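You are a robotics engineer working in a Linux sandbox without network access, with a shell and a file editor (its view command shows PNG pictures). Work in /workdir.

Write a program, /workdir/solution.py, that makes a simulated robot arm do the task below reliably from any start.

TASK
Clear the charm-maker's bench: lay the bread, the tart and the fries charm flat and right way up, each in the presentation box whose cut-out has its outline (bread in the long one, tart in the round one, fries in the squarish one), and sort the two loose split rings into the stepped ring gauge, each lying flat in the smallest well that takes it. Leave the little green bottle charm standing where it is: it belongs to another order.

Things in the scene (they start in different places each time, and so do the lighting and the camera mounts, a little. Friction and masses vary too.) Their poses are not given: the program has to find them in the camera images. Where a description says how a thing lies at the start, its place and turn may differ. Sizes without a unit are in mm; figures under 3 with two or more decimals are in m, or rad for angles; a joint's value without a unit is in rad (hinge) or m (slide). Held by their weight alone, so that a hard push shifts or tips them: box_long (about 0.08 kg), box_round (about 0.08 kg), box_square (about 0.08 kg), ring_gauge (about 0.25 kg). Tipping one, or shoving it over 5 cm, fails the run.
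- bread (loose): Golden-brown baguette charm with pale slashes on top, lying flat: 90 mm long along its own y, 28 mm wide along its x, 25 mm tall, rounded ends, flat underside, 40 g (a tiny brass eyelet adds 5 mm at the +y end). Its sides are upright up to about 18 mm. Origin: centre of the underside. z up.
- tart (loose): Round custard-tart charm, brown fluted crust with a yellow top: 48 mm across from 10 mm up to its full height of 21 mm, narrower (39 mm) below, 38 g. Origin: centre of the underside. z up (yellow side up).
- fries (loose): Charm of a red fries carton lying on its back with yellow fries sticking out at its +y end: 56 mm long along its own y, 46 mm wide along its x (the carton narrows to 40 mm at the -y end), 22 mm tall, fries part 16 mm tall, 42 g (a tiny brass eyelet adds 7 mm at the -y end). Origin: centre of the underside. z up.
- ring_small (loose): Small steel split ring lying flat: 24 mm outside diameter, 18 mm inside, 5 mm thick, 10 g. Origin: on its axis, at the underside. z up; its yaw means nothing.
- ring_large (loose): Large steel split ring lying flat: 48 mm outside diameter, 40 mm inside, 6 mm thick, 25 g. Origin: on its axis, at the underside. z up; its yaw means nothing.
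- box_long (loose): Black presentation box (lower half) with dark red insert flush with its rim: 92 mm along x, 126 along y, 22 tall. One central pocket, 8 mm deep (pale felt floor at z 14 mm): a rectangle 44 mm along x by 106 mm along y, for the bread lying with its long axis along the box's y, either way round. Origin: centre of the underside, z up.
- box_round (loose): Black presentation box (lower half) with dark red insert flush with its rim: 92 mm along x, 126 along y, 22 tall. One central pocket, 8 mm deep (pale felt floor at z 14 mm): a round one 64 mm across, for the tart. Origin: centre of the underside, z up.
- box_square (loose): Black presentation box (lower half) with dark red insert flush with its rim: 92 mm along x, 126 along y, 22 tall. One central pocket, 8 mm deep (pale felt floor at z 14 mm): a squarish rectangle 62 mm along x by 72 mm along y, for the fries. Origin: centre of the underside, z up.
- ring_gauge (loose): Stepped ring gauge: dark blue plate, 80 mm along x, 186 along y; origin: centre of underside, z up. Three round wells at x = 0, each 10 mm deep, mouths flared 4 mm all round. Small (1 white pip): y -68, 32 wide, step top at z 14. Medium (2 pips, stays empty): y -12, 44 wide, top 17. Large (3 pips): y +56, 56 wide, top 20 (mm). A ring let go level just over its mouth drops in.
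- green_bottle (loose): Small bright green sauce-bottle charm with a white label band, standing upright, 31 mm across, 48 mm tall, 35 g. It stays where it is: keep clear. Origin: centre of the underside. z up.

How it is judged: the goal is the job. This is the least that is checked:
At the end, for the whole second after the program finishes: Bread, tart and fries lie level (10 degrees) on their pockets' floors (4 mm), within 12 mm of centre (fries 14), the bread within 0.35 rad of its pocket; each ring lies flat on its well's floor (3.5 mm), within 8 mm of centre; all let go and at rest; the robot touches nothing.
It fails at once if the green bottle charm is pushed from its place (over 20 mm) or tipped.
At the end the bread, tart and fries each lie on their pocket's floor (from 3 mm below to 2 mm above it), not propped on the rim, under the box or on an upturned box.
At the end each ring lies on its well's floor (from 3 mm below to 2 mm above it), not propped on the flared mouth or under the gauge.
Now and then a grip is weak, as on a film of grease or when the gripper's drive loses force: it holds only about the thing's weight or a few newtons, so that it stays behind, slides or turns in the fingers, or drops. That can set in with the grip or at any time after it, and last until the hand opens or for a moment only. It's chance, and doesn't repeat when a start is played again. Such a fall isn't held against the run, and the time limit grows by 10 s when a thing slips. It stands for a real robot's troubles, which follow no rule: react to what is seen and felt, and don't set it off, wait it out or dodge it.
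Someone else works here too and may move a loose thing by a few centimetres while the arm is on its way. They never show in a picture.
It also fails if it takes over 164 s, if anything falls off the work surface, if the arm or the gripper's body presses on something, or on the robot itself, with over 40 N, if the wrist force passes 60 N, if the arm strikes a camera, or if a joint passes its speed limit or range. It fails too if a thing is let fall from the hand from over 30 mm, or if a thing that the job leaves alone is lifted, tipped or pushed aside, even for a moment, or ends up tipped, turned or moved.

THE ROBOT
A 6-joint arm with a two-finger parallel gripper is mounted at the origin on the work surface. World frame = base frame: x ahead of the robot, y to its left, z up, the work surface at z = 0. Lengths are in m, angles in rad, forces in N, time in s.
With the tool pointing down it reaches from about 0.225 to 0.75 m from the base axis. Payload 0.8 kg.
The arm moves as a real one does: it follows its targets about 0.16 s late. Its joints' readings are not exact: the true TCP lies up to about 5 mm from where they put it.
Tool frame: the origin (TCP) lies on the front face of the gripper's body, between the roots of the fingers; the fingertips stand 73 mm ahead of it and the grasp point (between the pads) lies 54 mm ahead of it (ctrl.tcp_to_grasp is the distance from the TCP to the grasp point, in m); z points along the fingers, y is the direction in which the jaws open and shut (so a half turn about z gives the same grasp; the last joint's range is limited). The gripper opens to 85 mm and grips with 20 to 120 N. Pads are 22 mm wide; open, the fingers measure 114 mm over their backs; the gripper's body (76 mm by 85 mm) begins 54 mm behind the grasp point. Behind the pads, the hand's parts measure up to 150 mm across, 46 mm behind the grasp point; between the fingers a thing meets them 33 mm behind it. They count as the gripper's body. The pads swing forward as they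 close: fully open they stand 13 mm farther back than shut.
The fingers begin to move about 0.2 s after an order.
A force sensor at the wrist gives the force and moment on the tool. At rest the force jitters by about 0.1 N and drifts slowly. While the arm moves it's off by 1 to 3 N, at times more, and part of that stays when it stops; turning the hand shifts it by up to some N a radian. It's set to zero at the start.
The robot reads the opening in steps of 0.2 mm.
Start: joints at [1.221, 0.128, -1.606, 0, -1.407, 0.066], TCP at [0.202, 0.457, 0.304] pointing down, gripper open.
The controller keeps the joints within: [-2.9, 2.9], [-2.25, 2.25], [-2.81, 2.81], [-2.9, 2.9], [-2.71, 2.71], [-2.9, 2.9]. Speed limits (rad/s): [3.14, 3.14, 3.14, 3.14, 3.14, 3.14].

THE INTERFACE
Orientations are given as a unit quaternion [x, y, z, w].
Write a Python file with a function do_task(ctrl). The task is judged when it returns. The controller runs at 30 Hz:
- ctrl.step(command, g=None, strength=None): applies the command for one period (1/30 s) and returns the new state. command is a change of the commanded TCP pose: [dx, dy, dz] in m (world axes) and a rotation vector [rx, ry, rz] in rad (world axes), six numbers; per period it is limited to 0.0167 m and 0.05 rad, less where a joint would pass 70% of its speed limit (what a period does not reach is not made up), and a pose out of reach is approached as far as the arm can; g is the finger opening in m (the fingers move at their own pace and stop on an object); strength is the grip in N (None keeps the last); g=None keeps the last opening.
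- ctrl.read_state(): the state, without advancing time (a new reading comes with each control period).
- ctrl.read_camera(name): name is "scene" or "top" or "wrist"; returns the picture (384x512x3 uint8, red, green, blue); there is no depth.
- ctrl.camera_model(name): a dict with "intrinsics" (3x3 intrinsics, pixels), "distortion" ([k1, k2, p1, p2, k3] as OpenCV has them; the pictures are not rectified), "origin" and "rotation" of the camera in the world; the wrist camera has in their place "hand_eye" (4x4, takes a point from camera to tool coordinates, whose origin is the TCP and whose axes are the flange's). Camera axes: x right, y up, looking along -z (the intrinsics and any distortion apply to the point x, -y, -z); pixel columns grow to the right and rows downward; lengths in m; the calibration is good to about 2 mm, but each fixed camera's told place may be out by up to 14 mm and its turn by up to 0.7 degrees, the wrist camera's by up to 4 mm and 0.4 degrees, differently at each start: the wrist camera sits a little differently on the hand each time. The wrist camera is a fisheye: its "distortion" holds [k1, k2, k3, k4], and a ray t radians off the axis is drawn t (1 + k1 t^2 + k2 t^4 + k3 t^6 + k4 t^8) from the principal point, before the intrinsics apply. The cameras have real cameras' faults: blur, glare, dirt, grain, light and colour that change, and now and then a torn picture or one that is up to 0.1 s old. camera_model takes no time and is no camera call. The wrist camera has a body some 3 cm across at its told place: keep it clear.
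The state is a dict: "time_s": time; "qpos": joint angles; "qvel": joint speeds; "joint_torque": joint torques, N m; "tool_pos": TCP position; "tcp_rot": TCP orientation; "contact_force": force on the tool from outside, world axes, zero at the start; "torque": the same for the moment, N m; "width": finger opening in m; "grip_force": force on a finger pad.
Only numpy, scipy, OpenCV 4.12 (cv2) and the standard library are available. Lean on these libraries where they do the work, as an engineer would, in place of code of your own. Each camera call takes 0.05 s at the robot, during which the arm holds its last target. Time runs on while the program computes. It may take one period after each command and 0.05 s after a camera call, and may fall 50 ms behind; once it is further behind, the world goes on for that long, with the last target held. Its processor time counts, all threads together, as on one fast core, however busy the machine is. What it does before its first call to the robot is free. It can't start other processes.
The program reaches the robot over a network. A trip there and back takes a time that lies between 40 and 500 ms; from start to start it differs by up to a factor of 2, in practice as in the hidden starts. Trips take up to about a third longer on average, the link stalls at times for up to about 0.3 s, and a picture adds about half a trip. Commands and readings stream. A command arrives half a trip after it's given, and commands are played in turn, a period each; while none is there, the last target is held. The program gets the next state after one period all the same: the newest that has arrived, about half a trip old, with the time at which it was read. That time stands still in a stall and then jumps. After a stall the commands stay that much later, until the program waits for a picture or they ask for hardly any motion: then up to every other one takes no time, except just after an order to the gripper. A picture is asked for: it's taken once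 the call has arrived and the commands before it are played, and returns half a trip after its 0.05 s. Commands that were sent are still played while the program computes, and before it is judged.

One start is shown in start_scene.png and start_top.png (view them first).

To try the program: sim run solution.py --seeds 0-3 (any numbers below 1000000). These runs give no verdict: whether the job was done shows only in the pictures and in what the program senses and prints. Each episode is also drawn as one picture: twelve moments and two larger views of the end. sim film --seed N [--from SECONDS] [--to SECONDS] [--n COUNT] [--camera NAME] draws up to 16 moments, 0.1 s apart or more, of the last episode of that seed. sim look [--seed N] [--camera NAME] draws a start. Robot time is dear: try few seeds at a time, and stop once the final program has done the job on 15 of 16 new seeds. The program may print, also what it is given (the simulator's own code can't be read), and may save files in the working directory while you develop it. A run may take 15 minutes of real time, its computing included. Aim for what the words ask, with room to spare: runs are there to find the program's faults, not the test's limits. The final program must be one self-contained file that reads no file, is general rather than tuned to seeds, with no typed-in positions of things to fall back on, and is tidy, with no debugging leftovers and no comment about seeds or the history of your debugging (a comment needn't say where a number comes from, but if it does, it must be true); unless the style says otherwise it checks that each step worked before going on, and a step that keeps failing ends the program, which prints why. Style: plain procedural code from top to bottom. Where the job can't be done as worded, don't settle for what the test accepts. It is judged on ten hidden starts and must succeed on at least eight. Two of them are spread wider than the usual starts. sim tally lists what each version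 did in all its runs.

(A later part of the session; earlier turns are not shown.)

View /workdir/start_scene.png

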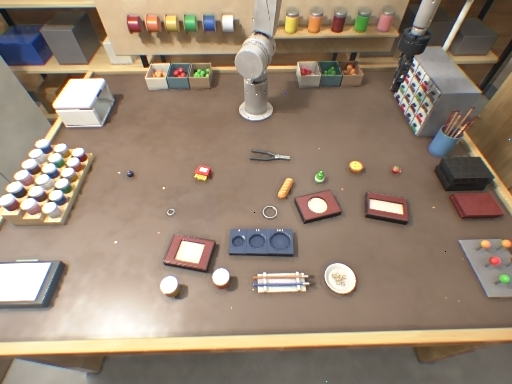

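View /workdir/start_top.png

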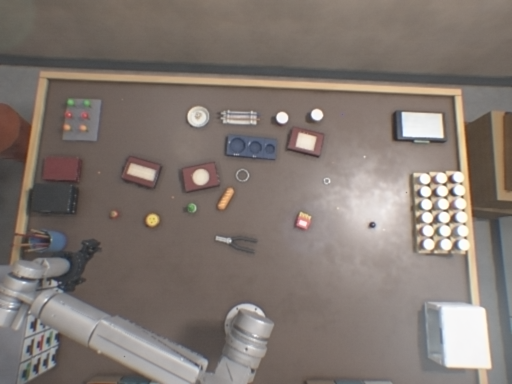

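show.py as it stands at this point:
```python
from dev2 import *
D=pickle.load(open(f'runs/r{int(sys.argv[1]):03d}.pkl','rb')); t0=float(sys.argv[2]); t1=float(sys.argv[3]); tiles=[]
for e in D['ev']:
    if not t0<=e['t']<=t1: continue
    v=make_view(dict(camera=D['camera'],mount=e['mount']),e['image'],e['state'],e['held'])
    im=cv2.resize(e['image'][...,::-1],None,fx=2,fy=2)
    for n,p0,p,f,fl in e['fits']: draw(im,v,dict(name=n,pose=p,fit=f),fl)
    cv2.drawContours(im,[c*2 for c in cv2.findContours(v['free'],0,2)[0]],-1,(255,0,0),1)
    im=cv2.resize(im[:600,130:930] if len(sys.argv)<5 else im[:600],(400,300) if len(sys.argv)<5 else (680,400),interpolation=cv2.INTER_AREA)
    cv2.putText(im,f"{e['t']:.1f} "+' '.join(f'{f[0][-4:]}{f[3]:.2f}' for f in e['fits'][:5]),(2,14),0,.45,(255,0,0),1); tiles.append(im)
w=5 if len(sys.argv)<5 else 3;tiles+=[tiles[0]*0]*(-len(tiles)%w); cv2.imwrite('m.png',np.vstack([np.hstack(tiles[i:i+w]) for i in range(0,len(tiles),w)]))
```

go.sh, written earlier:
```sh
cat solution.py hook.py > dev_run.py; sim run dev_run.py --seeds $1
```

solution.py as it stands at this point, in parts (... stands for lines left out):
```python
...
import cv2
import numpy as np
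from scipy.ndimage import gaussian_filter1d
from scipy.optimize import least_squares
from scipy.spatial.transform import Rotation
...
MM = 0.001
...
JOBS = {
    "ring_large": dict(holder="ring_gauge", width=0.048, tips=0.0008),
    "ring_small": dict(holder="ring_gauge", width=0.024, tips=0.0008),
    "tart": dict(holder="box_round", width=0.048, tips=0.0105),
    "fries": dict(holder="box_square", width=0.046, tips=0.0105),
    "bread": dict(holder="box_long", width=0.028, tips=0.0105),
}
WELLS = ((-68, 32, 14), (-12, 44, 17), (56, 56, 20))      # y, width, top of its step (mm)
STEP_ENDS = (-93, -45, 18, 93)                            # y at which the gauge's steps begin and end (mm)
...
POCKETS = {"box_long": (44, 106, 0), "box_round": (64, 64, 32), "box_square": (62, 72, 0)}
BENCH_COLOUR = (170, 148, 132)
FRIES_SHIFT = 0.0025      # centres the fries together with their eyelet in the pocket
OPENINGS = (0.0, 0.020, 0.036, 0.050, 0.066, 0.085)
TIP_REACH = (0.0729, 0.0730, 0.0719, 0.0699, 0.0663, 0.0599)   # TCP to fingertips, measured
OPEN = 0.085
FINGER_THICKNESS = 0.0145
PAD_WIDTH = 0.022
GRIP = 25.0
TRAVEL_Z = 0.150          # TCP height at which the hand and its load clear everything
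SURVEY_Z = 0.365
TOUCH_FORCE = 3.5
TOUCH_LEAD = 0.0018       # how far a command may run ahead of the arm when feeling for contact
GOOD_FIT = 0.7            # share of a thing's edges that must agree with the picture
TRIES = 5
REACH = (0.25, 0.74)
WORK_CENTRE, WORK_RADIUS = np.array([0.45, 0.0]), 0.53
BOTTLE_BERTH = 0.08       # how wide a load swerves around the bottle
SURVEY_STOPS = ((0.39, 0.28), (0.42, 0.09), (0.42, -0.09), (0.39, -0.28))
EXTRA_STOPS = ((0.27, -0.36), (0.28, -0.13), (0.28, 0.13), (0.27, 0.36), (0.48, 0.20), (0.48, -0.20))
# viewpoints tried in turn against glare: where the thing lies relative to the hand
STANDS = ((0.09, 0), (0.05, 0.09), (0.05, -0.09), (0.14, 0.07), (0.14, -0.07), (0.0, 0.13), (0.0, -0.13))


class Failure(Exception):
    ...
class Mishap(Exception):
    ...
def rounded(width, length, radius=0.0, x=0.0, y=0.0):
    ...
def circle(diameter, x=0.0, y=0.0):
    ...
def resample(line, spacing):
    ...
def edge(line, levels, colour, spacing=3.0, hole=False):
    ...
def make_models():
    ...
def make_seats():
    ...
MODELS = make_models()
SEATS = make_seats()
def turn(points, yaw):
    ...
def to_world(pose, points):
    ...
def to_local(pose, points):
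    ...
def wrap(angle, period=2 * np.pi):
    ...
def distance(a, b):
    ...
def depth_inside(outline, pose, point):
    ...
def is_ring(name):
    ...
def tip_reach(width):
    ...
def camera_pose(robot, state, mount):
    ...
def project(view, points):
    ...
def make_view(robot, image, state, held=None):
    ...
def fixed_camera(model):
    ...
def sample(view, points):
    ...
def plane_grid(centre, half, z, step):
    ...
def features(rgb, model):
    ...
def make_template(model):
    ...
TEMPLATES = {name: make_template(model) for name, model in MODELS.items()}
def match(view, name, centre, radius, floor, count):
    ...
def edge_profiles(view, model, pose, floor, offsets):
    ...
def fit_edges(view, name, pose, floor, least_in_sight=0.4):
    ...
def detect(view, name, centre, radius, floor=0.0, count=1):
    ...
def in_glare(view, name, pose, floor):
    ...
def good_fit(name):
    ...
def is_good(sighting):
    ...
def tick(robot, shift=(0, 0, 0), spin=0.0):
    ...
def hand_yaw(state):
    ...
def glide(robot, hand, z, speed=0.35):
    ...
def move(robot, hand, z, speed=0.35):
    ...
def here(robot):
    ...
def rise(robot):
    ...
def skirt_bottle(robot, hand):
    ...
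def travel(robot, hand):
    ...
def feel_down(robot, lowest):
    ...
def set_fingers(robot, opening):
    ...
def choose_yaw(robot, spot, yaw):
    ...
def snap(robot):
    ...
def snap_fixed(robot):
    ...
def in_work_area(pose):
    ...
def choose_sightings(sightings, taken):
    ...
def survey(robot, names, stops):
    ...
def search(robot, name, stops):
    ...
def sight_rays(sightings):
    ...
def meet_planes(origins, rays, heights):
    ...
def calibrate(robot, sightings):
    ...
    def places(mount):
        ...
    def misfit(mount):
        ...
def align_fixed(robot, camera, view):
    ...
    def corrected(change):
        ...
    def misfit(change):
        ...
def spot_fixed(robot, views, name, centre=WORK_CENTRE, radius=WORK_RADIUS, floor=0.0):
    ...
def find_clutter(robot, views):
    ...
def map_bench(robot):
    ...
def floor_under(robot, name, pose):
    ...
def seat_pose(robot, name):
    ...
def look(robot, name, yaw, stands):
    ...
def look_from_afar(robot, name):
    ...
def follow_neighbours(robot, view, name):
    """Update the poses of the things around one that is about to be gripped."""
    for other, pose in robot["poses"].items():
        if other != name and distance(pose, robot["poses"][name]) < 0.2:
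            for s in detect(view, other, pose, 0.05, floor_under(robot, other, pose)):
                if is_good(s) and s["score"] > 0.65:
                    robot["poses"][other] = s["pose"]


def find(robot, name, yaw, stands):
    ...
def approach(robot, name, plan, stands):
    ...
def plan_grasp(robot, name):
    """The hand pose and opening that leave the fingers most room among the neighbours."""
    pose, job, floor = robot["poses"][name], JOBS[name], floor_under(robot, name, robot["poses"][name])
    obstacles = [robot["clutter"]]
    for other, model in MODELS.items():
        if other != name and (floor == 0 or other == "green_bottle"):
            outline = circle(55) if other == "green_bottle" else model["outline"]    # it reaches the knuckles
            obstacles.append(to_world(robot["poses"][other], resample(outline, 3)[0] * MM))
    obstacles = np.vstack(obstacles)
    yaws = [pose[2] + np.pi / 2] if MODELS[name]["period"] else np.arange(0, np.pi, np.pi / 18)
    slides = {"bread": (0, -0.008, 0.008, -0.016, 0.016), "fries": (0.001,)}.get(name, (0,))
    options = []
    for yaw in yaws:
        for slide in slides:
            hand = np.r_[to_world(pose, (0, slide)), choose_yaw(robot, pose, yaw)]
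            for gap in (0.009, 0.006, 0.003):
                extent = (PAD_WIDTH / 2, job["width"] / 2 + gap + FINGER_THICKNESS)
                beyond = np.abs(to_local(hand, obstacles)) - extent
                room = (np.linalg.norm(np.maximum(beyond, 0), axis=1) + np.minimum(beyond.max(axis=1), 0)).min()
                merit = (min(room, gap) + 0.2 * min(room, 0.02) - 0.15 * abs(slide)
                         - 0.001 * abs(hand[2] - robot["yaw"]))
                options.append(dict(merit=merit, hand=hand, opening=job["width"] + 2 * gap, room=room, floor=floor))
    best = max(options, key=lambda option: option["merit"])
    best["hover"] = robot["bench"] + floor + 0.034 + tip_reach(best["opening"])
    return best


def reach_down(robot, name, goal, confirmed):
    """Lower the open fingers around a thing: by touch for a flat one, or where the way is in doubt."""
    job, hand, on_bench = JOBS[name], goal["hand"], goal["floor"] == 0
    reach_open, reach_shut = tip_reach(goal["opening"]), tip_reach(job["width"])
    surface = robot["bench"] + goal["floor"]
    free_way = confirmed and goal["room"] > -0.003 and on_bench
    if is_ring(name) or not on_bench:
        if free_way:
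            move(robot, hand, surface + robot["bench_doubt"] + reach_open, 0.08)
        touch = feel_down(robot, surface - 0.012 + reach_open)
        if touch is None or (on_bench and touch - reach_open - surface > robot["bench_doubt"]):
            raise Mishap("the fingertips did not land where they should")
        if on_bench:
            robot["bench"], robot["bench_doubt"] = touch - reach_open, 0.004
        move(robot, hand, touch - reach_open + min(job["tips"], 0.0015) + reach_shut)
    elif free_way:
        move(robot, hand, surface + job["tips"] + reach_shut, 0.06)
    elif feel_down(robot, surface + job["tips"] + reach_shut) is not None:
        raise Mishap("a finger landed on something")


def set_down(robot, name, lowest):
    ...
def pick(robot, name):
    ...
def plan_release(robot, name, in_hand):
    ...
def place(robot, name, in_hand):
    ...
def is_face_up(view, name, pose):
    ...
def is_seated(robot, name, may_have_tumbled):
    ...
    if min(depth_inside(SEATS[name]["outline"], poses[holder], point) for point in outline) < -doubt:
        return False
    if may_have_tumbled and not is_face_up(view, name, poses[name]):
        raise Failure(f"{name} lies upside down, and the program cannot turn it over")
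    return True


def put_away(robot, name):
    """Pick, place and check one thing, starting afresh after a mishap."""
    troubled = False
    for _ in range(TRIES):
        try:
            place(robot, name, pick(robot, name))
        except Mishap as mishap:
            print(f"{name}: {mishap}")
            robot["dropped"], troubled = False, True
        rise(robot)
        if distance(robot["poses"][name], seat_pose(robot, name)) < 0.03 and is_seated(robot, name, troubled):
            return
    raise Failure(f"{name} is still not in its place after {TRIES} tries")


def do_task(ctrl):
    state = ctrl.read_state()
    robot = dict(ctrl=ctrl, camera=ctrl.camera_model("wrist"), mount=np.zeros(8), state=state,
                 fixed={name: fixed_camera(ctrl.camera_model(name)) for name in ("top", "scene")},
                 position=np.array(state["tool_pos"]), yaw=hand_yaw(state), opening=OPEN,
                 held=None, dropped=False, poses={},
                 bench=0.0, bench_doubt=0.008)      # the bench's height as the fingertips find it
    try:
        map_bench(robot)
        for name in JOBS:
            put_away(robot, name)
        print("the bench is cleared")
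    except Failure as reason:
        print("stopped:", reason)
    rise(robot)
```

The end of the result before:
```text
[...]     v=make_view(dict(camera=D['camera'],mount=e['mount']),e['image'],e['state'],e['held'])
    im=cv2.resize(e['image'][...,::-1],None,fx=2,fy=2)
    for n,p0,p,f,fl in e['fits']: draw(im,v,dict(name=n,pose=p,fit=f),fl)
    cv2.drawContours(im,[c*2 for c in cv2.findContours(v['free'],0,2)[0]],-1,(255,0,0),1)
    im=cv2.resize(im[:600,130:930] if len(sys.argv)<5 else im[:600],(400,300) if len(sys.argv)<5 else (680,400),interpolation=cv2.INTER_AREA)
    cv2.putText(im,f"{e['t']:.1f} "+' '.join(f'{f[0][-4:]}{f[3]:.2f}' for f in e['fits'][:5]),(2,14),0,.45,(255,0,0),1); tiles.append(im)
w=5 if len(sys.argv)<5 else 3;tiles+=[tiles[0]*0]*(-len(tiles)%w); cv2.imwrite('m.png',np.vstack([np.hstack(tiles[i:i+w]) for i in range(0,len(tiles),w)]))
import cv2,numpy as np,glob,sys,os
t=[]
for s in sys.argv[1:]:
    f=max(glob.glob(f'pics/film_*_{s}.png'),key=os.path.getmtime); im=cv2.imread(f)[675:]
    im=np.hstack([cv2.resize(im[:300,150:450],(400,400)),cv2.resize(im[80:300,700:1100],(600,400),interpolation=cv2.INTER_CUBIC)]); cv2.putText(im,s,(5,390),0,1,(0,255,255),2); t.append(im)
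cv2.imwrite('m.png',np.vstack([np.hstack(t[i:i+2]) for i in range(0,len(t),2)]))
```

```bash
cd /workdir && sh go.sh 302 && python3 - <<'E'
import pickle,numpy as np,os
np.set_printoptions(suppress=True,linewidth=200,precision=4)
D=pickle.load(open('runs/'+sorted(os.listdir('runs'))[-1],'rb')); L=np.array(D['log'])
i=np.abs(L[:,7]).argmax(); print(L[max(i-30,0):i+25])
E
```

```text
seed 302: ran (96.56 s, 5.09 s of it while the program computed)
  peaks (forces smoothed over 0.04 s; joint_speed as a share of its limit): {'wrist_N': 46.61, 'joint_speed': 0.52}; upsets: ['bread was moved 35 mm at 11.8 s']
  printed:
    wrist camera calibrated on 27 sightings: shift [ 5.3 -0.4  0.2] mm
       [17.0] [ 5.3 -0.4  0.2  0.5  1.9 -4.8 -7.2  0.8] {'box_long': [0.629, 0.225, 0.035], 'box_round': [0.638, -0.164, 0.129], 'green_bottle': [0.415, -0.337, 0.0], 'ring_large': [0.51, -0.203, 0.0], 'box_square': [0.601, -0.392, 0.28], 'tart': [0.465, -0.044, 0.0], 'ring_small': [0.413, 0.104, 0.0], 'ring_gauge': [0.512, 0.417, 6.175], 'bread': [0.499, 0.102, 2.27], 'fries': [0.377, 0.273, 1.33]}
       [21.1] approach ring_large conf=True fit=1.00 d=[-0.3 -0.1] room=38 open=66
       [23.6] touch 12.2 above lowest; bench 0.0
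       [24.9] fingers 46.2 25.7N
       [30.7] approach ring_gauge conf=True fit=1.00 d=[-5.5  0.3] room=0 open=33
       [33.0] touch 7.3 above lowest; bench 0.2
       [34.1] fingers 59.8 0.0N
    ring_large lies 1.3 mm from the middle of its seat at 36 s
       [38.9] approach ring_small conf=True fit=1.00 d=[-0.1 -0.1] room=19 open=42
       [41.2] touch 11.9 above lowest; bench 0.2
       [42.4] fingers 21.6 24.5N
       [46.5] approach ring_gauge conf=True fit=1.00 d=[ 0.2 -0.1] room=0 open=9
       [48.6] touch 8.2 above lowest; bench 0.1
       [49.8] fingers 36.0 0.0N
    ring_small lies 0.9 mm from the middle of its seat at 51 s
       [54.6] approach tart conf=True fit=0.78 d=[-0.1 -0.3] room=87 open=66
       [56.0] fingers 46.7 25.0N
       [60.0] approach box_round conf=True fit=0.92 d=[0.1 0.3] room=0 open=33
       [62.9] touch 1.7 above lowest; bench 0.1
       [63.4] fingers 59.8 0.0N
    tart lies 1.9 mm from the middle of its seat at 65 s
       [69.0] approach fries conf=True fit=0.90 d=[-0.1 -0.2] room=65 open=64
       [70.3] fingers 45.2 26.1N
       [75.8] approach box_square conf=True fit=0.91 d=[ 0.2 -0.4] room=0 open=31
       [78.9] touch 1.7 above lowest; bench 0.1
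       [79.3] fingers 57.8 0.0N
    fries lies 2.3 mm from the middle of its seat at 81 s
       [85.1] approach bread conf=True fit=0.97 d=[-1.3  0.7] room=94 open=46
       [86.4] fingers 27.0 27.7N
       [90.1] approach box_long conf=True fit=0.94 d=[-0.3  0.8] room=0 open=13
       [93.1] touch 1.7 above lowest; bench 0.1
       [93.5] fingers 39.9 0.0N
    bread lies 0.7 mm from the middle of its seat at 95 s
    the bench is cleared
    runs/r022.pkl
seed 302 drawn, picture: /workdir/pics/film_56_302.png
1 run
[[38.3083  0.4137  0.1035  0.1122  0.4146  0.1034  0.1454  1.0344  0.0447  0.    ]
 [38.3417  0.4137  0.1035  0.1085  0.4146  0.1037  0.1419  0.4446  0.0423  0.    ]
 [38.375   0.4137  0.1035  0.1061  0.4146  0.1037  0.1375  0.3354  0.042   0.    ]
 [38.4083  0.4137  0.1035  0.1052  0.4144  0.1037  0.1325  0.2768  0.042   0.    ]
 [38.4417  0.4137  0.1035  0.1052  0.4142  0.1036  0.1273  0.093   0.042   0.    ]
 [38.475   0.4137  0.1035  0.1052  0.414   0.1036  0.1222 -1.0529  0.042   0.    ]
 [38.5083  0.4137  0.1035  0.1052  0.4138  0.1035  0.1174 -0.9064  0.042   0.    ]
 [38.5417  0.4137  0.1035  0.1052  0.4135  0.1034  0.1132 -1.0067  0.042   0.    ]
 [38.5667  0.4137  0.1035  0.1052  0.4133  0.1033  0.1107 -1.1191  0.042   0.    ]
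 [38.6083  0.4137  0.1035  0.1052  0.4131  0.1033  0.1078 -0.8747  0.042   0.    ]
 [38.6417  0.4137  0.1035  0.1052  0.413   0.1032  0.1065 -0.6564  0.042   0.    ]
 [38.675   0.4137  0.1035  0.1052  0.4132  0.1033  0.1059 -0.3543  0.042   0.    ]
 [38.7083  0.4137  0.1035  0.1052  0.4134  0.1034  0.1057 -0.0378  0.042   0.    ]
 [38.9083  0.4137  0.1035  0.1052  0.4139  0.1035  0.1057 -0.0205  0.042   0.    ]
 [38.9417  0.4137  0.1035  0.1049  0.4139  0.1035  0.1057  0.0387  0.042   0.    ]
 [38.975   0.4137  0.1035  0.1041  0.4139  0.1035  0.1057 -0.0138  0.042   0.    ]
 [39.0083  0.4137  0.1035  0.1028  0.4139  0.1035  0.1057 -0.0302  0.042   0.    ]
 [39.0417  0.4137  0.1035  0.101   0.4139  0.1035  0.1056 -0.0235  0.042   0.    ]
 [39.075   0.4137  0.1035  0.099   0.4139  0.1035  0.1056 -0.0542  0.042   0.    ]
 [39.1083  0.4137  0.1035  0.0967  0.4139  0.1035  0.1054 -0.0331  0.042   0.    ]
 [39.1417  0.4137  0.1035  0.0942  0.414   0.1036  0.1051  0.009   0.042   0.    ]
 [39.175   0.4137  0.1035  0.0915  0.4141  0.1036  0.1044  0.1727  0.042   0.    ]
 [39.2083  0.4137  0.1035  0.0889  0.4142  0.1036  0.1033  0.5533  0.042   0.    ]
 [39.2333  0.4137  0.1035  0.0863  0.4142  0.1036  0.1023  0.4139  0.042   0.    ]
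 [39.275   0.4137  0.1035  0.0838  0.4141  0.1036  0.1001  0.3577  0.042   0.    ]
 [39.3083  0.4137  0.1035  0.0815  0.4141  0.1036  0.0979  0.4284  0.042   0.    ]
 [39.3417  0.4137  0.1035  0.0794  0.414   0.1036  0.0956  0.2058  0.042   0.    ]
 [39.375   0.4137  0.1035  0.0777  0.4139  0.1035  0.093   2.6665  0.042   1.1184]
 [39.4083  0.4137  0.1035  0.0764  0.4144  0.1036  0.0913 37.8217  0.042  14.5532]
 [39.4417  0.4137  0.1035  0.0755  0.4156  0.1036  0.0908 51.0845  0.042  18.8506]
 [39.475   0.4137  0.1035  0.0752  0.4172  0.1038  0.0905 54.7506  0.042  19.928 ]
 [39.5083  0.4137  0.1035  0.0752  0.4176  0.1041  0.0882  0.3738  0.042   0.    ]
 [39.5167  0.4137  0.1035  0.0752  0.4177  0.1043  0.0875  2.2344  0.042   0.    ]
 [39.5167  0.4137  0.1035  0.0752  0.4177  0.1043  0.0875  2.2344  0.042   0.    ]
 [39.6083  0.4137  0.1035  0.0752  0.4139  0.1035  0.0782 -0.7541  0.042   0.    ]
 [39.6417  0.4137  0.1035  0.0752  0.413   0.1032  0.0764 -0.5867  0.042   0.    ]
 [39.675   0.4137  0.1035  0.0752  0.4128  0.1031  0.0754 -0.5287  0.042   0.    ]
 [39.7083  0.4137  0.1035  0.0752  0.4129  0.1032  0.075  -0.4053  0.042   0.    ]
 [39.7417  0.4137  0.1035  0.0752  0.413   0.1032  0.0748 -0.3259  0.042   0.    ]
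 [39.775   0.4137  0.1035  0.0752  0.4131  0.1033  0.0748  0.0284  0.042   0.    ]
 [39.8083  0.4137  0.1035  0.0752  0.4132  0.1033  0.0748 -0.0801  0.042   0.    ]
 [39.8417  0.4137  0.1035  0.0752  0.4132  0.1033  0.0748 -0.1049  0.042   0.    ]
 [39.875   0.4137  0.1035  0.0752  0.4132  0.1033  0.0748 -0.114   0.042   0.    ]
 [39.9083  0.4137  0.1035  0.0752  0.4133  0.1033  0.0748 -0.3124  0.042   0.    ]
 [39.9417  0.4137  0.1035  0.0752  0.4133  0.1033  0.0748 -0.1157  0.042   0.    ]
 [39.975   0.4137  0.1035  0.0752  0.4133  0.1033  0.0748 -0.0877  0.042   0.    ]
 [40.      0.4137  0.1035  0.0752  0.4133  0.1033  0.0748 -0.1524  0.042   0.    ]
 [40.0417  0.4137  0.1035  0.0752  0.4133  0.1033  0.0748 -0.0387  0.042   0.    ]
 [40.075   0.4137  0.1035  0.0752  0.4133  0.1033  0.0748 -0.0641  0.042   0.    ]
 [40.1083  0.4137  0.1035  0.0752  0.4133  0.1033  0.0748 -0.1677  0.042   0.    ]
 [40.1417  0.4137  0.1035  0.0752  0.4133  0.1033  0.0748  0.0307  0.042   0.    ]
 [40.175   0.4137  0.1035  0.0752  0.4133  0.1033  0.0748 -0.3354  0.042   0.    ]
 [40.2083  0.4137  0.1035  0.0752  0.4133  0.1033  0.0748 -0.1312  0.042   0.    ]
 [40.2417  0.4137  0.1035  0.0752  0.4134  0.1033  0.0749 -0.189   0.042   0.    ]
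 [40.275   0.4137  0.1035  0.0748  0.4134  0.1034  0.0749 -0.1169  0.042   0.    ]]
```

```bash
cd /workdir && python3 show.py 22 12 41 w; python3 - <<'E'
import pickle,numpy as np
np.set_printoptions(suppress=True,linewidth=200,precision=3)
D=pickle.load(open('runs/r022.pkl','rb'))
for e in D['ev']:
    print(round(e['t'],1),e['poses'].get('bread'),[(f[2],round(f[3],2)) for f in e['fits'] if f[0]=='bread'])
E
```

View /workdir/m.png

```text
2.6 None [(array([0.491, 0.1  , 2.267]), 0.57), (array([0.239, 0.11 , 1.526]), 0.0), (array([0.264, 0.081, 2.932]), 0.0)]
5.0 None [(array([0.493, 0.104, 2.253]), 0.67), (array([ 0.265, -0.085,  1.306]), 0.0), (array([0.351, 0.258, 3.036]), 0.24)]
7.4 None [(array([0.494, 0.104, 2.27 ]), 1.0), (array([0.633, 0.248, 0.047]), 0.39), (array([ 0.297, -0.053,  0.168]), 0.1)]
9.6 None [(array([0.487, 0.096, 2.271]), 0.37), (array([ 0.531, -0.63 ,  1.182]), 0.14), (array([0.294, 0.002, 0.163]), 0.3)]
13.1 [0.494 0.104 2.27 ] [(array([0.504, 0.095, 2.254]), 0.0)]
15.1 [0.494 0.104 2.27 ] [(array([0.475, 0.104, 2.352]), 0.13)]
17.0 [0.494 0.104 2.27 ] [(array([0.476, 0.099, 2.695]), 0.33), (array([0.511, 0.091, 2.293]), 0.9), (array([0.506, 0.1  , 2.262]), 0.5)]
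19.9 [0.499 0.102 2.27 ] []
21.1 [0.499 0.102 2.27 ] []
28.9 [0.499 0.102 2.27 ] []
30.7 [0.499 0.102 2.27 ] []
35.7 [0.499 0.102 2.27 ] []
37.7 [0.499 0.102 2.27 ] [(array([0.467, 0.111, 2.28 ]), 0.56)]
38.9 [0.499 0.102 2.27 ] []
45.2 [0.499 0.102 2.27 ] []
46.5 [0.499 0.102 2.27 ] []
51.2 [0.499 0.102 2.27 ] []
53.4 [0.499 0.102 2.27 ] [(array([0.486, 0.109, 2.461]), 1.0)]
54.6 [0.486 0.109 2.461] []
58.6 [0.486 0.109 2.461] []
60.0 [0.486 0.109 2.461] []
64.7 [0.486 0.109 2.461] []
67.7 [0.486 0.109 2.461] [(array([0.486, 0.104, 2.471]), 0.6)]
69.0 [0.486 0.109 2.461] []
74.4 [0.486 0.109 2.461] []
75.8 [0.486 0.109 2.461] []
81.0 [0.486 0.109 2.461] []
83.9 [0.486 0.109 2.461] [(array([0.546, 0.143, 0.878]), 0.0), (array([0.486, 0.107, 2.444]), 0.83), (array([0.486, 0.107, 2.444]), 0.83)]
85.1 [0.486 0.107 2.444] [(array([0.484, 0.107, 2.465]), 0.97)]
88.8 [0.486 0.107 2.444] []
90.1 [0.486 0.107 2.444] []
95.2 [0.629 0.225 0.039] [(array([0.629, 0.225, 0.051]), 0.97), (array([0.566, 0.233, 0.041]), 0.36), (array([0.629, 0.225, 0.051]), 0.97)]
```

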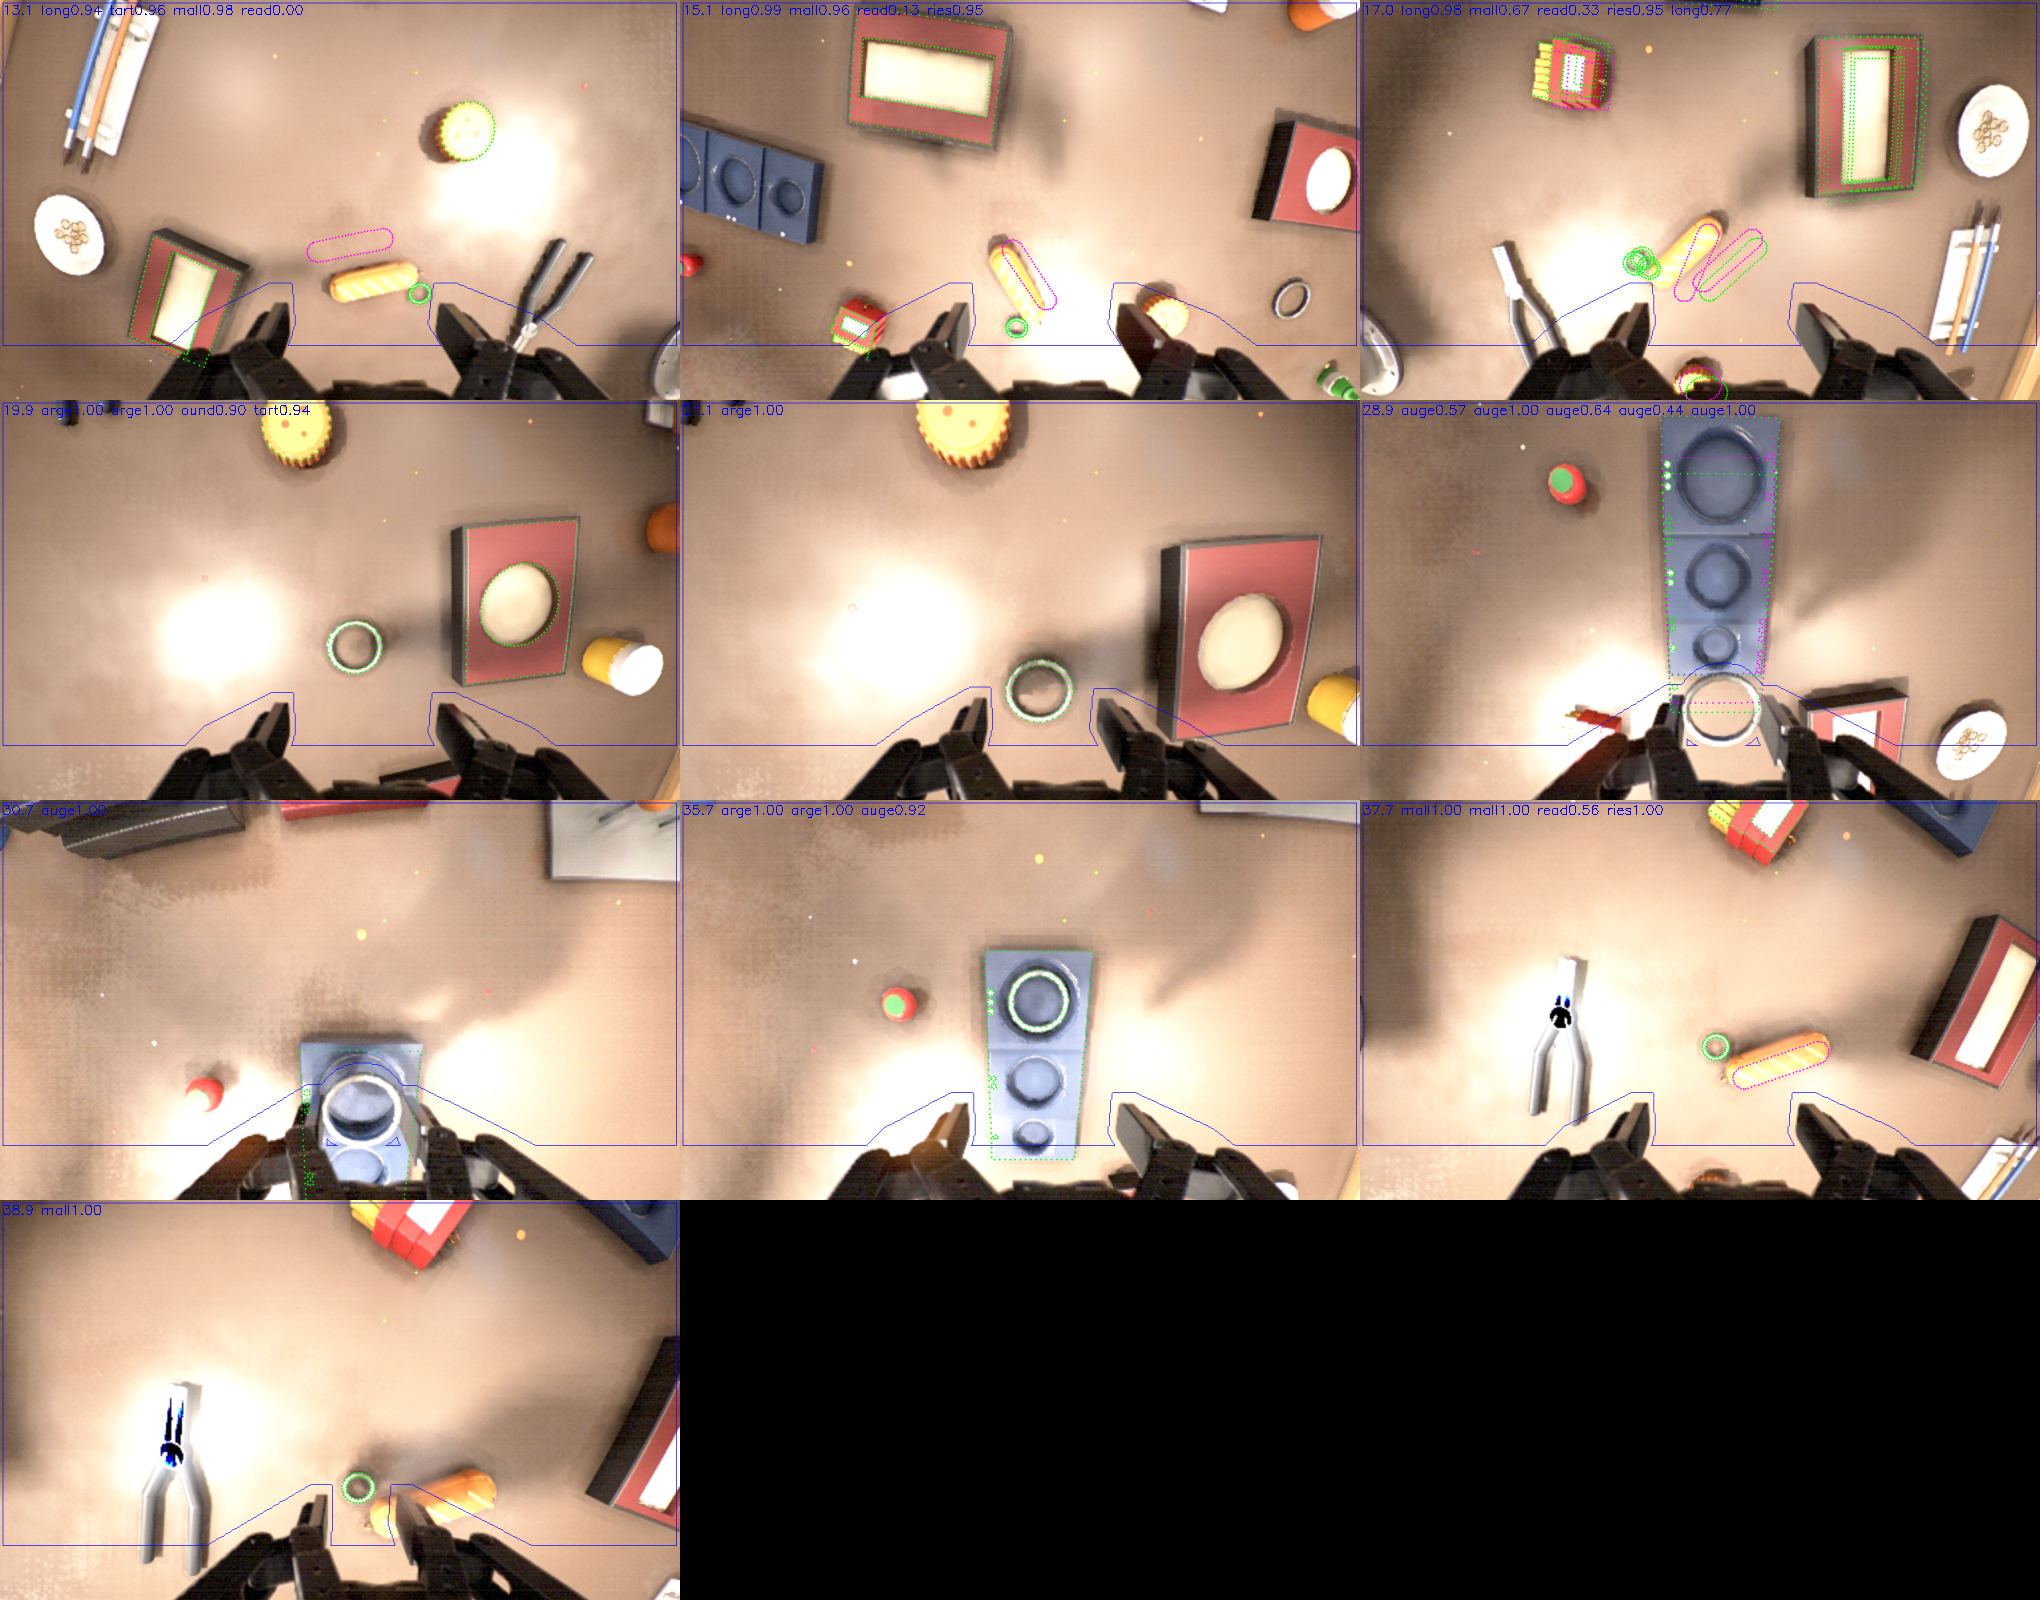

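```bash
cd /workdir && cat > d16.py <<'E'
import pickle,glob,numpy as np
from solution import *
np.set_printoptions(suppress=True,precision=1)
for f in sorted(glob.glob('runs/r0*.pkl'))[6:]:
    D=pickle.load(open(f,'rb'))
    if 'ev' not in D: continue
    done=set()
    for e in D['ev']:
        if e['t']<18 or e['held'] or len(e['fits'])<2 or len(e['poses'])<10: continue
        n=e['fits'][0][0]
        if n not in JOBS or n in done or e['fits'][0][3]<.55: continue
        done.add(n); robot=dict(camera=D['camera'],mount=e['mount'],poses=e['poses'])
        v=make_view(robot,e['image'],e['state']); p=e['fits'][0][2]
        for o,q in e['poses'].items():
            gap=-depth_inside(MODELS[o]['outline'],q,p)-JOBS[n]['width']/2
            if o!=n and gap<.065:
                S=detect(v,o,q,.05,floor_under(robot,o,q))
                if not(S and is_good(S[0]) and S[0]['score']>.65):
                    print(f[5:9],n,o,f'gap {gap*1e3:.0f}',[(round(s['likeness'],2),round(s['fit'],2),round(distance(s['pose'],q)*1e3)) for s in S])
                else: print(f[5:9],n,o,f'gap {gap*1e3:.0f} ok')
E
python3 d16.py; sim tally | grep -o 'moved [0-9]* mm' | sort | uniq -c | tail -30
```

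```text
r006 ring_large ring_gauge gap -61 ok
r006 ring_small box_square gap 58 ok
r006 fries box_square gap 36 ok
r007 ring_large ring_gauge gap -61 [(0.77, 0.75, 7)]
r007 ring_large fries gap 54 [(0.6, 0.76, 2)]
r007 tart box_round gap 45 ok
r007 fries ring_gauge gap 40 ok
r007 fries ring_large gap 61 ok
r008 ring_large ring_gauge gap -61 ok
r008 fries box_square gap 59 ok
r010 fries box_long gap 50 [(0.28, 0.0, 0)]
r010 fries box_square gap 51 ok
r010 tart ring_small gap 36 ok
r010 ring_large bread gap 56 [(0.47, 0.43, 10)]
r010 ring_small tart gap 31 ok
r011 ring_large ring_gauge gap -62 ok
r011 ring_small box_long gap 34 ok
r011 tart box_round gap 53 ok
r011 tart bread gap 50 ok
r011 fries ring_gauge gap 60 [(0.64, 0.94, 1)]
r011 bread box_round gap 58 [(0.53, 0.94, 1)]
r012 ring_large ring_gauge gap -61 [(0.7, 0.0, 7)]
r012 ring_small box_long gap 36 ok
r012 tart bread gap 51 ok
r012 tart box_long gap 46 []
r012 fries green_bottle gap 63 [(0.87, 0.68, 1)]
r012 fries box_round gap 41 [(0.61, 0.71, 0)]
r012 bread box_square gap 63 [(0.37, 0.85, 1)]
r013 ring_large ring_gauge gap -62 [(0.74, 0.77, 7)]
r013 ring_small tart gap 26 [(0.62, 0.9, 1)]
r013 ring_small box_square gap 47 []
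r013 tart box_square gap 59 []
r014 ring_large ring_gauge gap -61 ok
r014 ring_small ring_gauge gap 61 [(0.47, 0.0, 21)]
r014 tart box_round gap 44 ok
r017 ring_large ring_small gap 51 [(0.45, 0.55, 1)]
r017 ring_small box_long gap 55 [(0.57, 0.99, 0)]
r017 ring_small ring_gauge gap 63 [(0.37, 0.58, 15)]
r017 tart box_square gap 41 ok
r018 ring_large box_square gap 59 [(0.48, 0.84, 2)]
r018 ring_small box_long gap 56 [(0.3, 0.0, 24)]
r018 ring_small green_bottle gap 43 [(0.78, 0.71, 1)]
r018 tart ring_large gap -45 [(0.45, 0.51, 2)]
r018 tart ring_gauge gap -61 [(0.58, 0.0, 5)]
r019 ring_large ring_small gap 51 [(0.47, 0.53, 0)]
r019 ring_small box_long gap 57 [(0.62, 0.71, 2)]
r019 fries green_bottle gap 61 ok
r020 ring_large tart gap 24 ok
r020 ring_large box_square gap 60 [(0.5, 0.79, 5)]
r020 ring_small green_bottle gap 40 [(0.81, 0.68, 3)]
r020 ring_small box_long gap 54 [(0.28, 0.0, 24)]
r020 fries ring_gauge gap 56 [(0.55, 0.44, 4)]
r020 bread box_long gap -59 ok
r021 ring_large ring_small gap 50 [(0.47, 0.54, 0)]
r021 ring_small box_long gap 56 [(0.66, 0.94, 1)]
r021 ring_small ring_gauge gap 64 [(0.36, 0.19, 32)]
r021 tart box_square gap 41 ok
r021 fries green_bottle gap 60 [(0.86, 0.71, 1)]
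r021 bread box_round gap 61 [(0.69, 0.76, 1)]
r022 ring_large box_round gap 63 ok
r022 ring_small bread gap 39 [(0.81, 0.56, 32)]
r022 bread box_long gap -60 ok
```

```bash
cd /workdir && python3 - <<'E'
s=open('solution.py').read()
def rep(a,b):
    global s
    assert s.count(a)==1,a
    s=s.replace(a,b)
rep('''BOTTLE_BERTH = 0.08 ''','''STRAY = 0.04              # how far someone may have moved a thing since it was last seen
BOTTLE_BERTH = 0.08 ''')
rep('''    """Update the poses of the things around one that is about to be gripped."""
    for other, pose in robot["poses"].items():
        if other != name and distance(pose, robot["poses"][name]) < 0.2:
            for s in detect(view, other, pose, 0.05, floor_under(robot, other, pose)):
                if is_good(s) and s["score"] > 0.65:
                    robot["poses"][other] = s["pose"]
''','''    """Update the poses of the things around one that is about to be gripped, and note which were seen."""
    robot["just_seen"] = set()
    for other, pose in robot["poses"].items():
        if other != name and distance(pose, robot["poses"][name]) < 0.2:
            for s in detect(view, other, pose, STRAY + 0.01, floor_under(robot, other, pose)):
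                if s["fit"] >= 0.5 and s["likeness"] >= 0.45:
                    robot["poses"][other] = s["pose"]
                    robot["just_seen"].add(other)
''')
rep('''    """The hand pose and opening that leave the fingers most room among the neighbours."""
''','''    """The hand pose and opening that leave the fingers most room among the neighbours.

    Its `sure_room` allows for neighbours that may have been moved unseen."""
''')
rep('''    obstacles = [robot["clutter"]]
''','''    obstacles, doubts = [robot["clutter"]], [np.zeros(len(robot["clutter"]))]
''')
rep('''    obstacles = np.vstack(obstacles)
''','''            doubts.append(np.full(len(obstacles[-1]), 0 if other in robot["just_seen"] else STRAY))
    obstacles, doubts = np.vstack(obstacles), np.concatenate(doubts)
''')
rep('''                room = (np.linalg.norm(np.maximum(beyond, 0), axis=1) + np.minimum(beyond.max(axis=1), 0)).min()
                merit = (min(room, gap) + 0.2 * min(room, 0.02) - 0.15 * abs(slide)
                         - 0.001 * abs(hand[2] - robot["yaw"]))
                options.append(dict(merit=merit, hand=hand, opening=job["width"] + 2 * gap, room=room, floor=floor))
''','''                rooms = np.linalg.norm(np.maximum(beyond, 0), axis=1) + np.minimum(beyond.max(axis=1), 0)
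                room, sure_room = rooms.min(), (rooms - doubts).min()
                merit = (min(room, gap) + 0.2 * min(room, 0.02) + 0.1 * min(sure_room, 0) - 0.15 * abs(slide)
                         - 0.001 * abs(hand[2] - robot["yaw"]))
                options.append(dict(merit=merit, hand=hand, opening=job["width"] + 2 * gap, floor=floor,
                                    room=room, sure_room=sure_room))
''')
rep('''def reach_down(''','''def blocked(robot, goal):
    """Note the fingers' places as cluttered, so that the next try avoids them. Returns the mishap."""
    half = (goal["opening"] + FINGER_THICKNESS) / 2
    robot["clutter"] = np.vstack([robot["clutter"], to_world(goal["hand"], [(0, half), (0, -half)])])
    return Mishap("a finger landed on something")


def reach_down(''')
rep('''goal["room"] > -0.003 and on_bench''','''goal["sure_room"] > 0 and on_bench''')
rep('''        if touch is None or (on_bench and touch - reach_open - surface > robot["bench_doubt"]):
            raise Mishap("the fingertips did not land where they should")
        if on_bench:
''','''        if touch is None:
            raise Mishap("the fingertips found no surface")
        if on_bench:
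            if touch - reach_open - surface > robot["bench_doubt"]:
                raise blocked(robot, goal)
''')
rep('''        raise Mishap("a finger landed on something")


def set_down''','''        raise blocked(robot, goal)


def set_down''')
a=s.index('def put_away'); b=s.index('def do_task')
s=s[:a]+'''def put_away(robot, name, troubled):
    """One try at picking, placing and checking a thing. Returns whether it now lies in its seat."""
    try:
        place(robot, name, pick(robot, name))
    except Mishap as mishap:
        print(f"{name}: {mishap}")
        robot["dropped"], troubled = False, True
    rise(robot)
    return distance(robot["poses"][name], seat_pose(robot, name)) < 0.03 and is_seated(robot, name, troubled)


def clear_bench(robot):
    """Put every thing away: the rings first, as they give the bench's height, and hemmed-in charms last."""
    failed_tries = dict.fromkeys(JOBS, 0)
    while failed_tries:
        name = min(failed_tries, key=lambda n: not is_ring(n) and plan_grasp(robot, n)["room"] < 0)
        if put_away(robot, name, troubled=failed_tries[name] > 0):
            del failed_tries[name]
            continue
        failed_tries[name] += 1
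        if failed_tries[name] == TRIES:
            raise Failure(f"{name} is still not in its place after {TRIES} tries")


'''+s[b:]
rep('''        for name in JOBS:
            put_away(robot, name)
''','''        clear_bench(robot)
''')
rep('''poses={},
''','''poses={}, just_seen=set(),
''')
open('solution.py','w').write(s)
E
awk 'length>120' solution.py; sed -i "s/ open={r\[0\]/ sure={r[0].get('sure_room',0)*1e3:.0f} open={r[0]/" hook.py; sh go.sh 302
```

```text
seed 302: ran (98.22 s, 5.04 s of it while the program computed)
  peaks (forces smoothed over 0.04 s; joint_speed as a share of its limit): {'wrist_N': 14.94, 'joint_speed': 0.52}; upsets: ['bread was moved 35 mm at 11.8 s']
  printed:
    wrist camera calibrated on 27 sightings: shift [ 5.4 -0.4  0.1] mm
       [17.0] [ 5.4 -0.4  0.1  0.6  1.8 -5.  -7.1  0.7] {'box_long': [0.629, 0.225, 0.035], 'box_round': [0.639, -0.164, 0.128], 'green_bottle': [0.415, -0.337, 0.0], 'ring_large': [0.51, -0.203, 0.0], 'box_square': [0.601, -0.392, 0.28], 'tart': [0.465, -0.044, 0.0], 'ring_small': [0.413, 0.104, 0.0], 'ring_gauge': [0.513, 0.417, 6.175], 'bread': [0.499, 0.102, 2.271], 'fries': [0.377, 0.273, 1.334]}
       [21.0] approach ring_large conf=True fit=1.00 d=[-0.3 -0.1] room=38 sure=38 open=66
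       [23.4] touch 12.2 above lowest; bench 0.0
       [24.7] fingers 46.2 25.7N
       [30.4] approach ring_gauge conf=True fit=1.00 d=[-5.5 -0.1] room=0 sure=0 open=33
       [32.7] touch 7.1 above lowest; bench 0.2
       [33.9] fingers 60.0 0.0N
    ring_large lies 1.2 mm from the middle of its seat at 35 s
       [41.2] approach ring_small conf=True fit=1.00 d=[-0.6 -0.1] room=8 sure=8 open=42
       [43.0] touch 11.9 above lowest; bench 0.2
       [44.3] fingers 21.4 24.5N
       [49.0] approach ring_gauge conf=True fit=0.98 d=[ 0.3 -0. ] room=0 sure=0 open=9
       [51.2] touch 8.2 above lowest; bench 0.1
       [52.3] fingers 35.5 0.0N
    ring_small lies 2.4 mm from the middle of its seat at 54 s
       [57.2] approach tart conf=True fit=0.88 d=[-0.3  0.1] room=86 sure=46 open=66
       [58.5] fingers 46.7 25.1N
       [62.5] approach box_round conf=True fit=0.95 d=[0.1 0.4] room=0 sure=0 open=33
       [65.4] touch 1.7 above lowest; bench 0.1
       [65.8] fingers 59.5 0.0N
    tart lies 1.7 mm from the middle of its seat at 67 s
       [71.4] approach fries conf=True fit=0.95 d=[ 0.1 -0.4] room=66 sure=66 open=64
       [72.7] fingers 45.2 26.0N
       [78.5] approach box_square conf=True fit=0.83 d=[ 0.3 -0.5] room=0 sure=0 open=31
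       [81.4] touch 1.7 above lowest; bench 0.1
       [81.8] fingers 57.8 0.0N
    fries lies 2.1 mm from the middle of its seat at 83 s
       [87.2] approach bread conf=True fit=0.93 d=[-0.8 -0.4] room=110 sure=70 open=46
       [88.5] fingers 27.0 27.9N
       [92.3] approach box_long conf=True fit=0.94 d=[-0.2  0.7] room=0 sure=0 open=13
       [94.9] touch 5.0 above lowest; bench 0.1
       [95.4] fingers 39.9 0.0N
    bread lies 0.7 mm from the middle of its seat at 97 s
    the bench is cleared
    runs/r023.pkl
seed 302 drawn, picture: /workdir/pics/film_57_302.png
1 run
```

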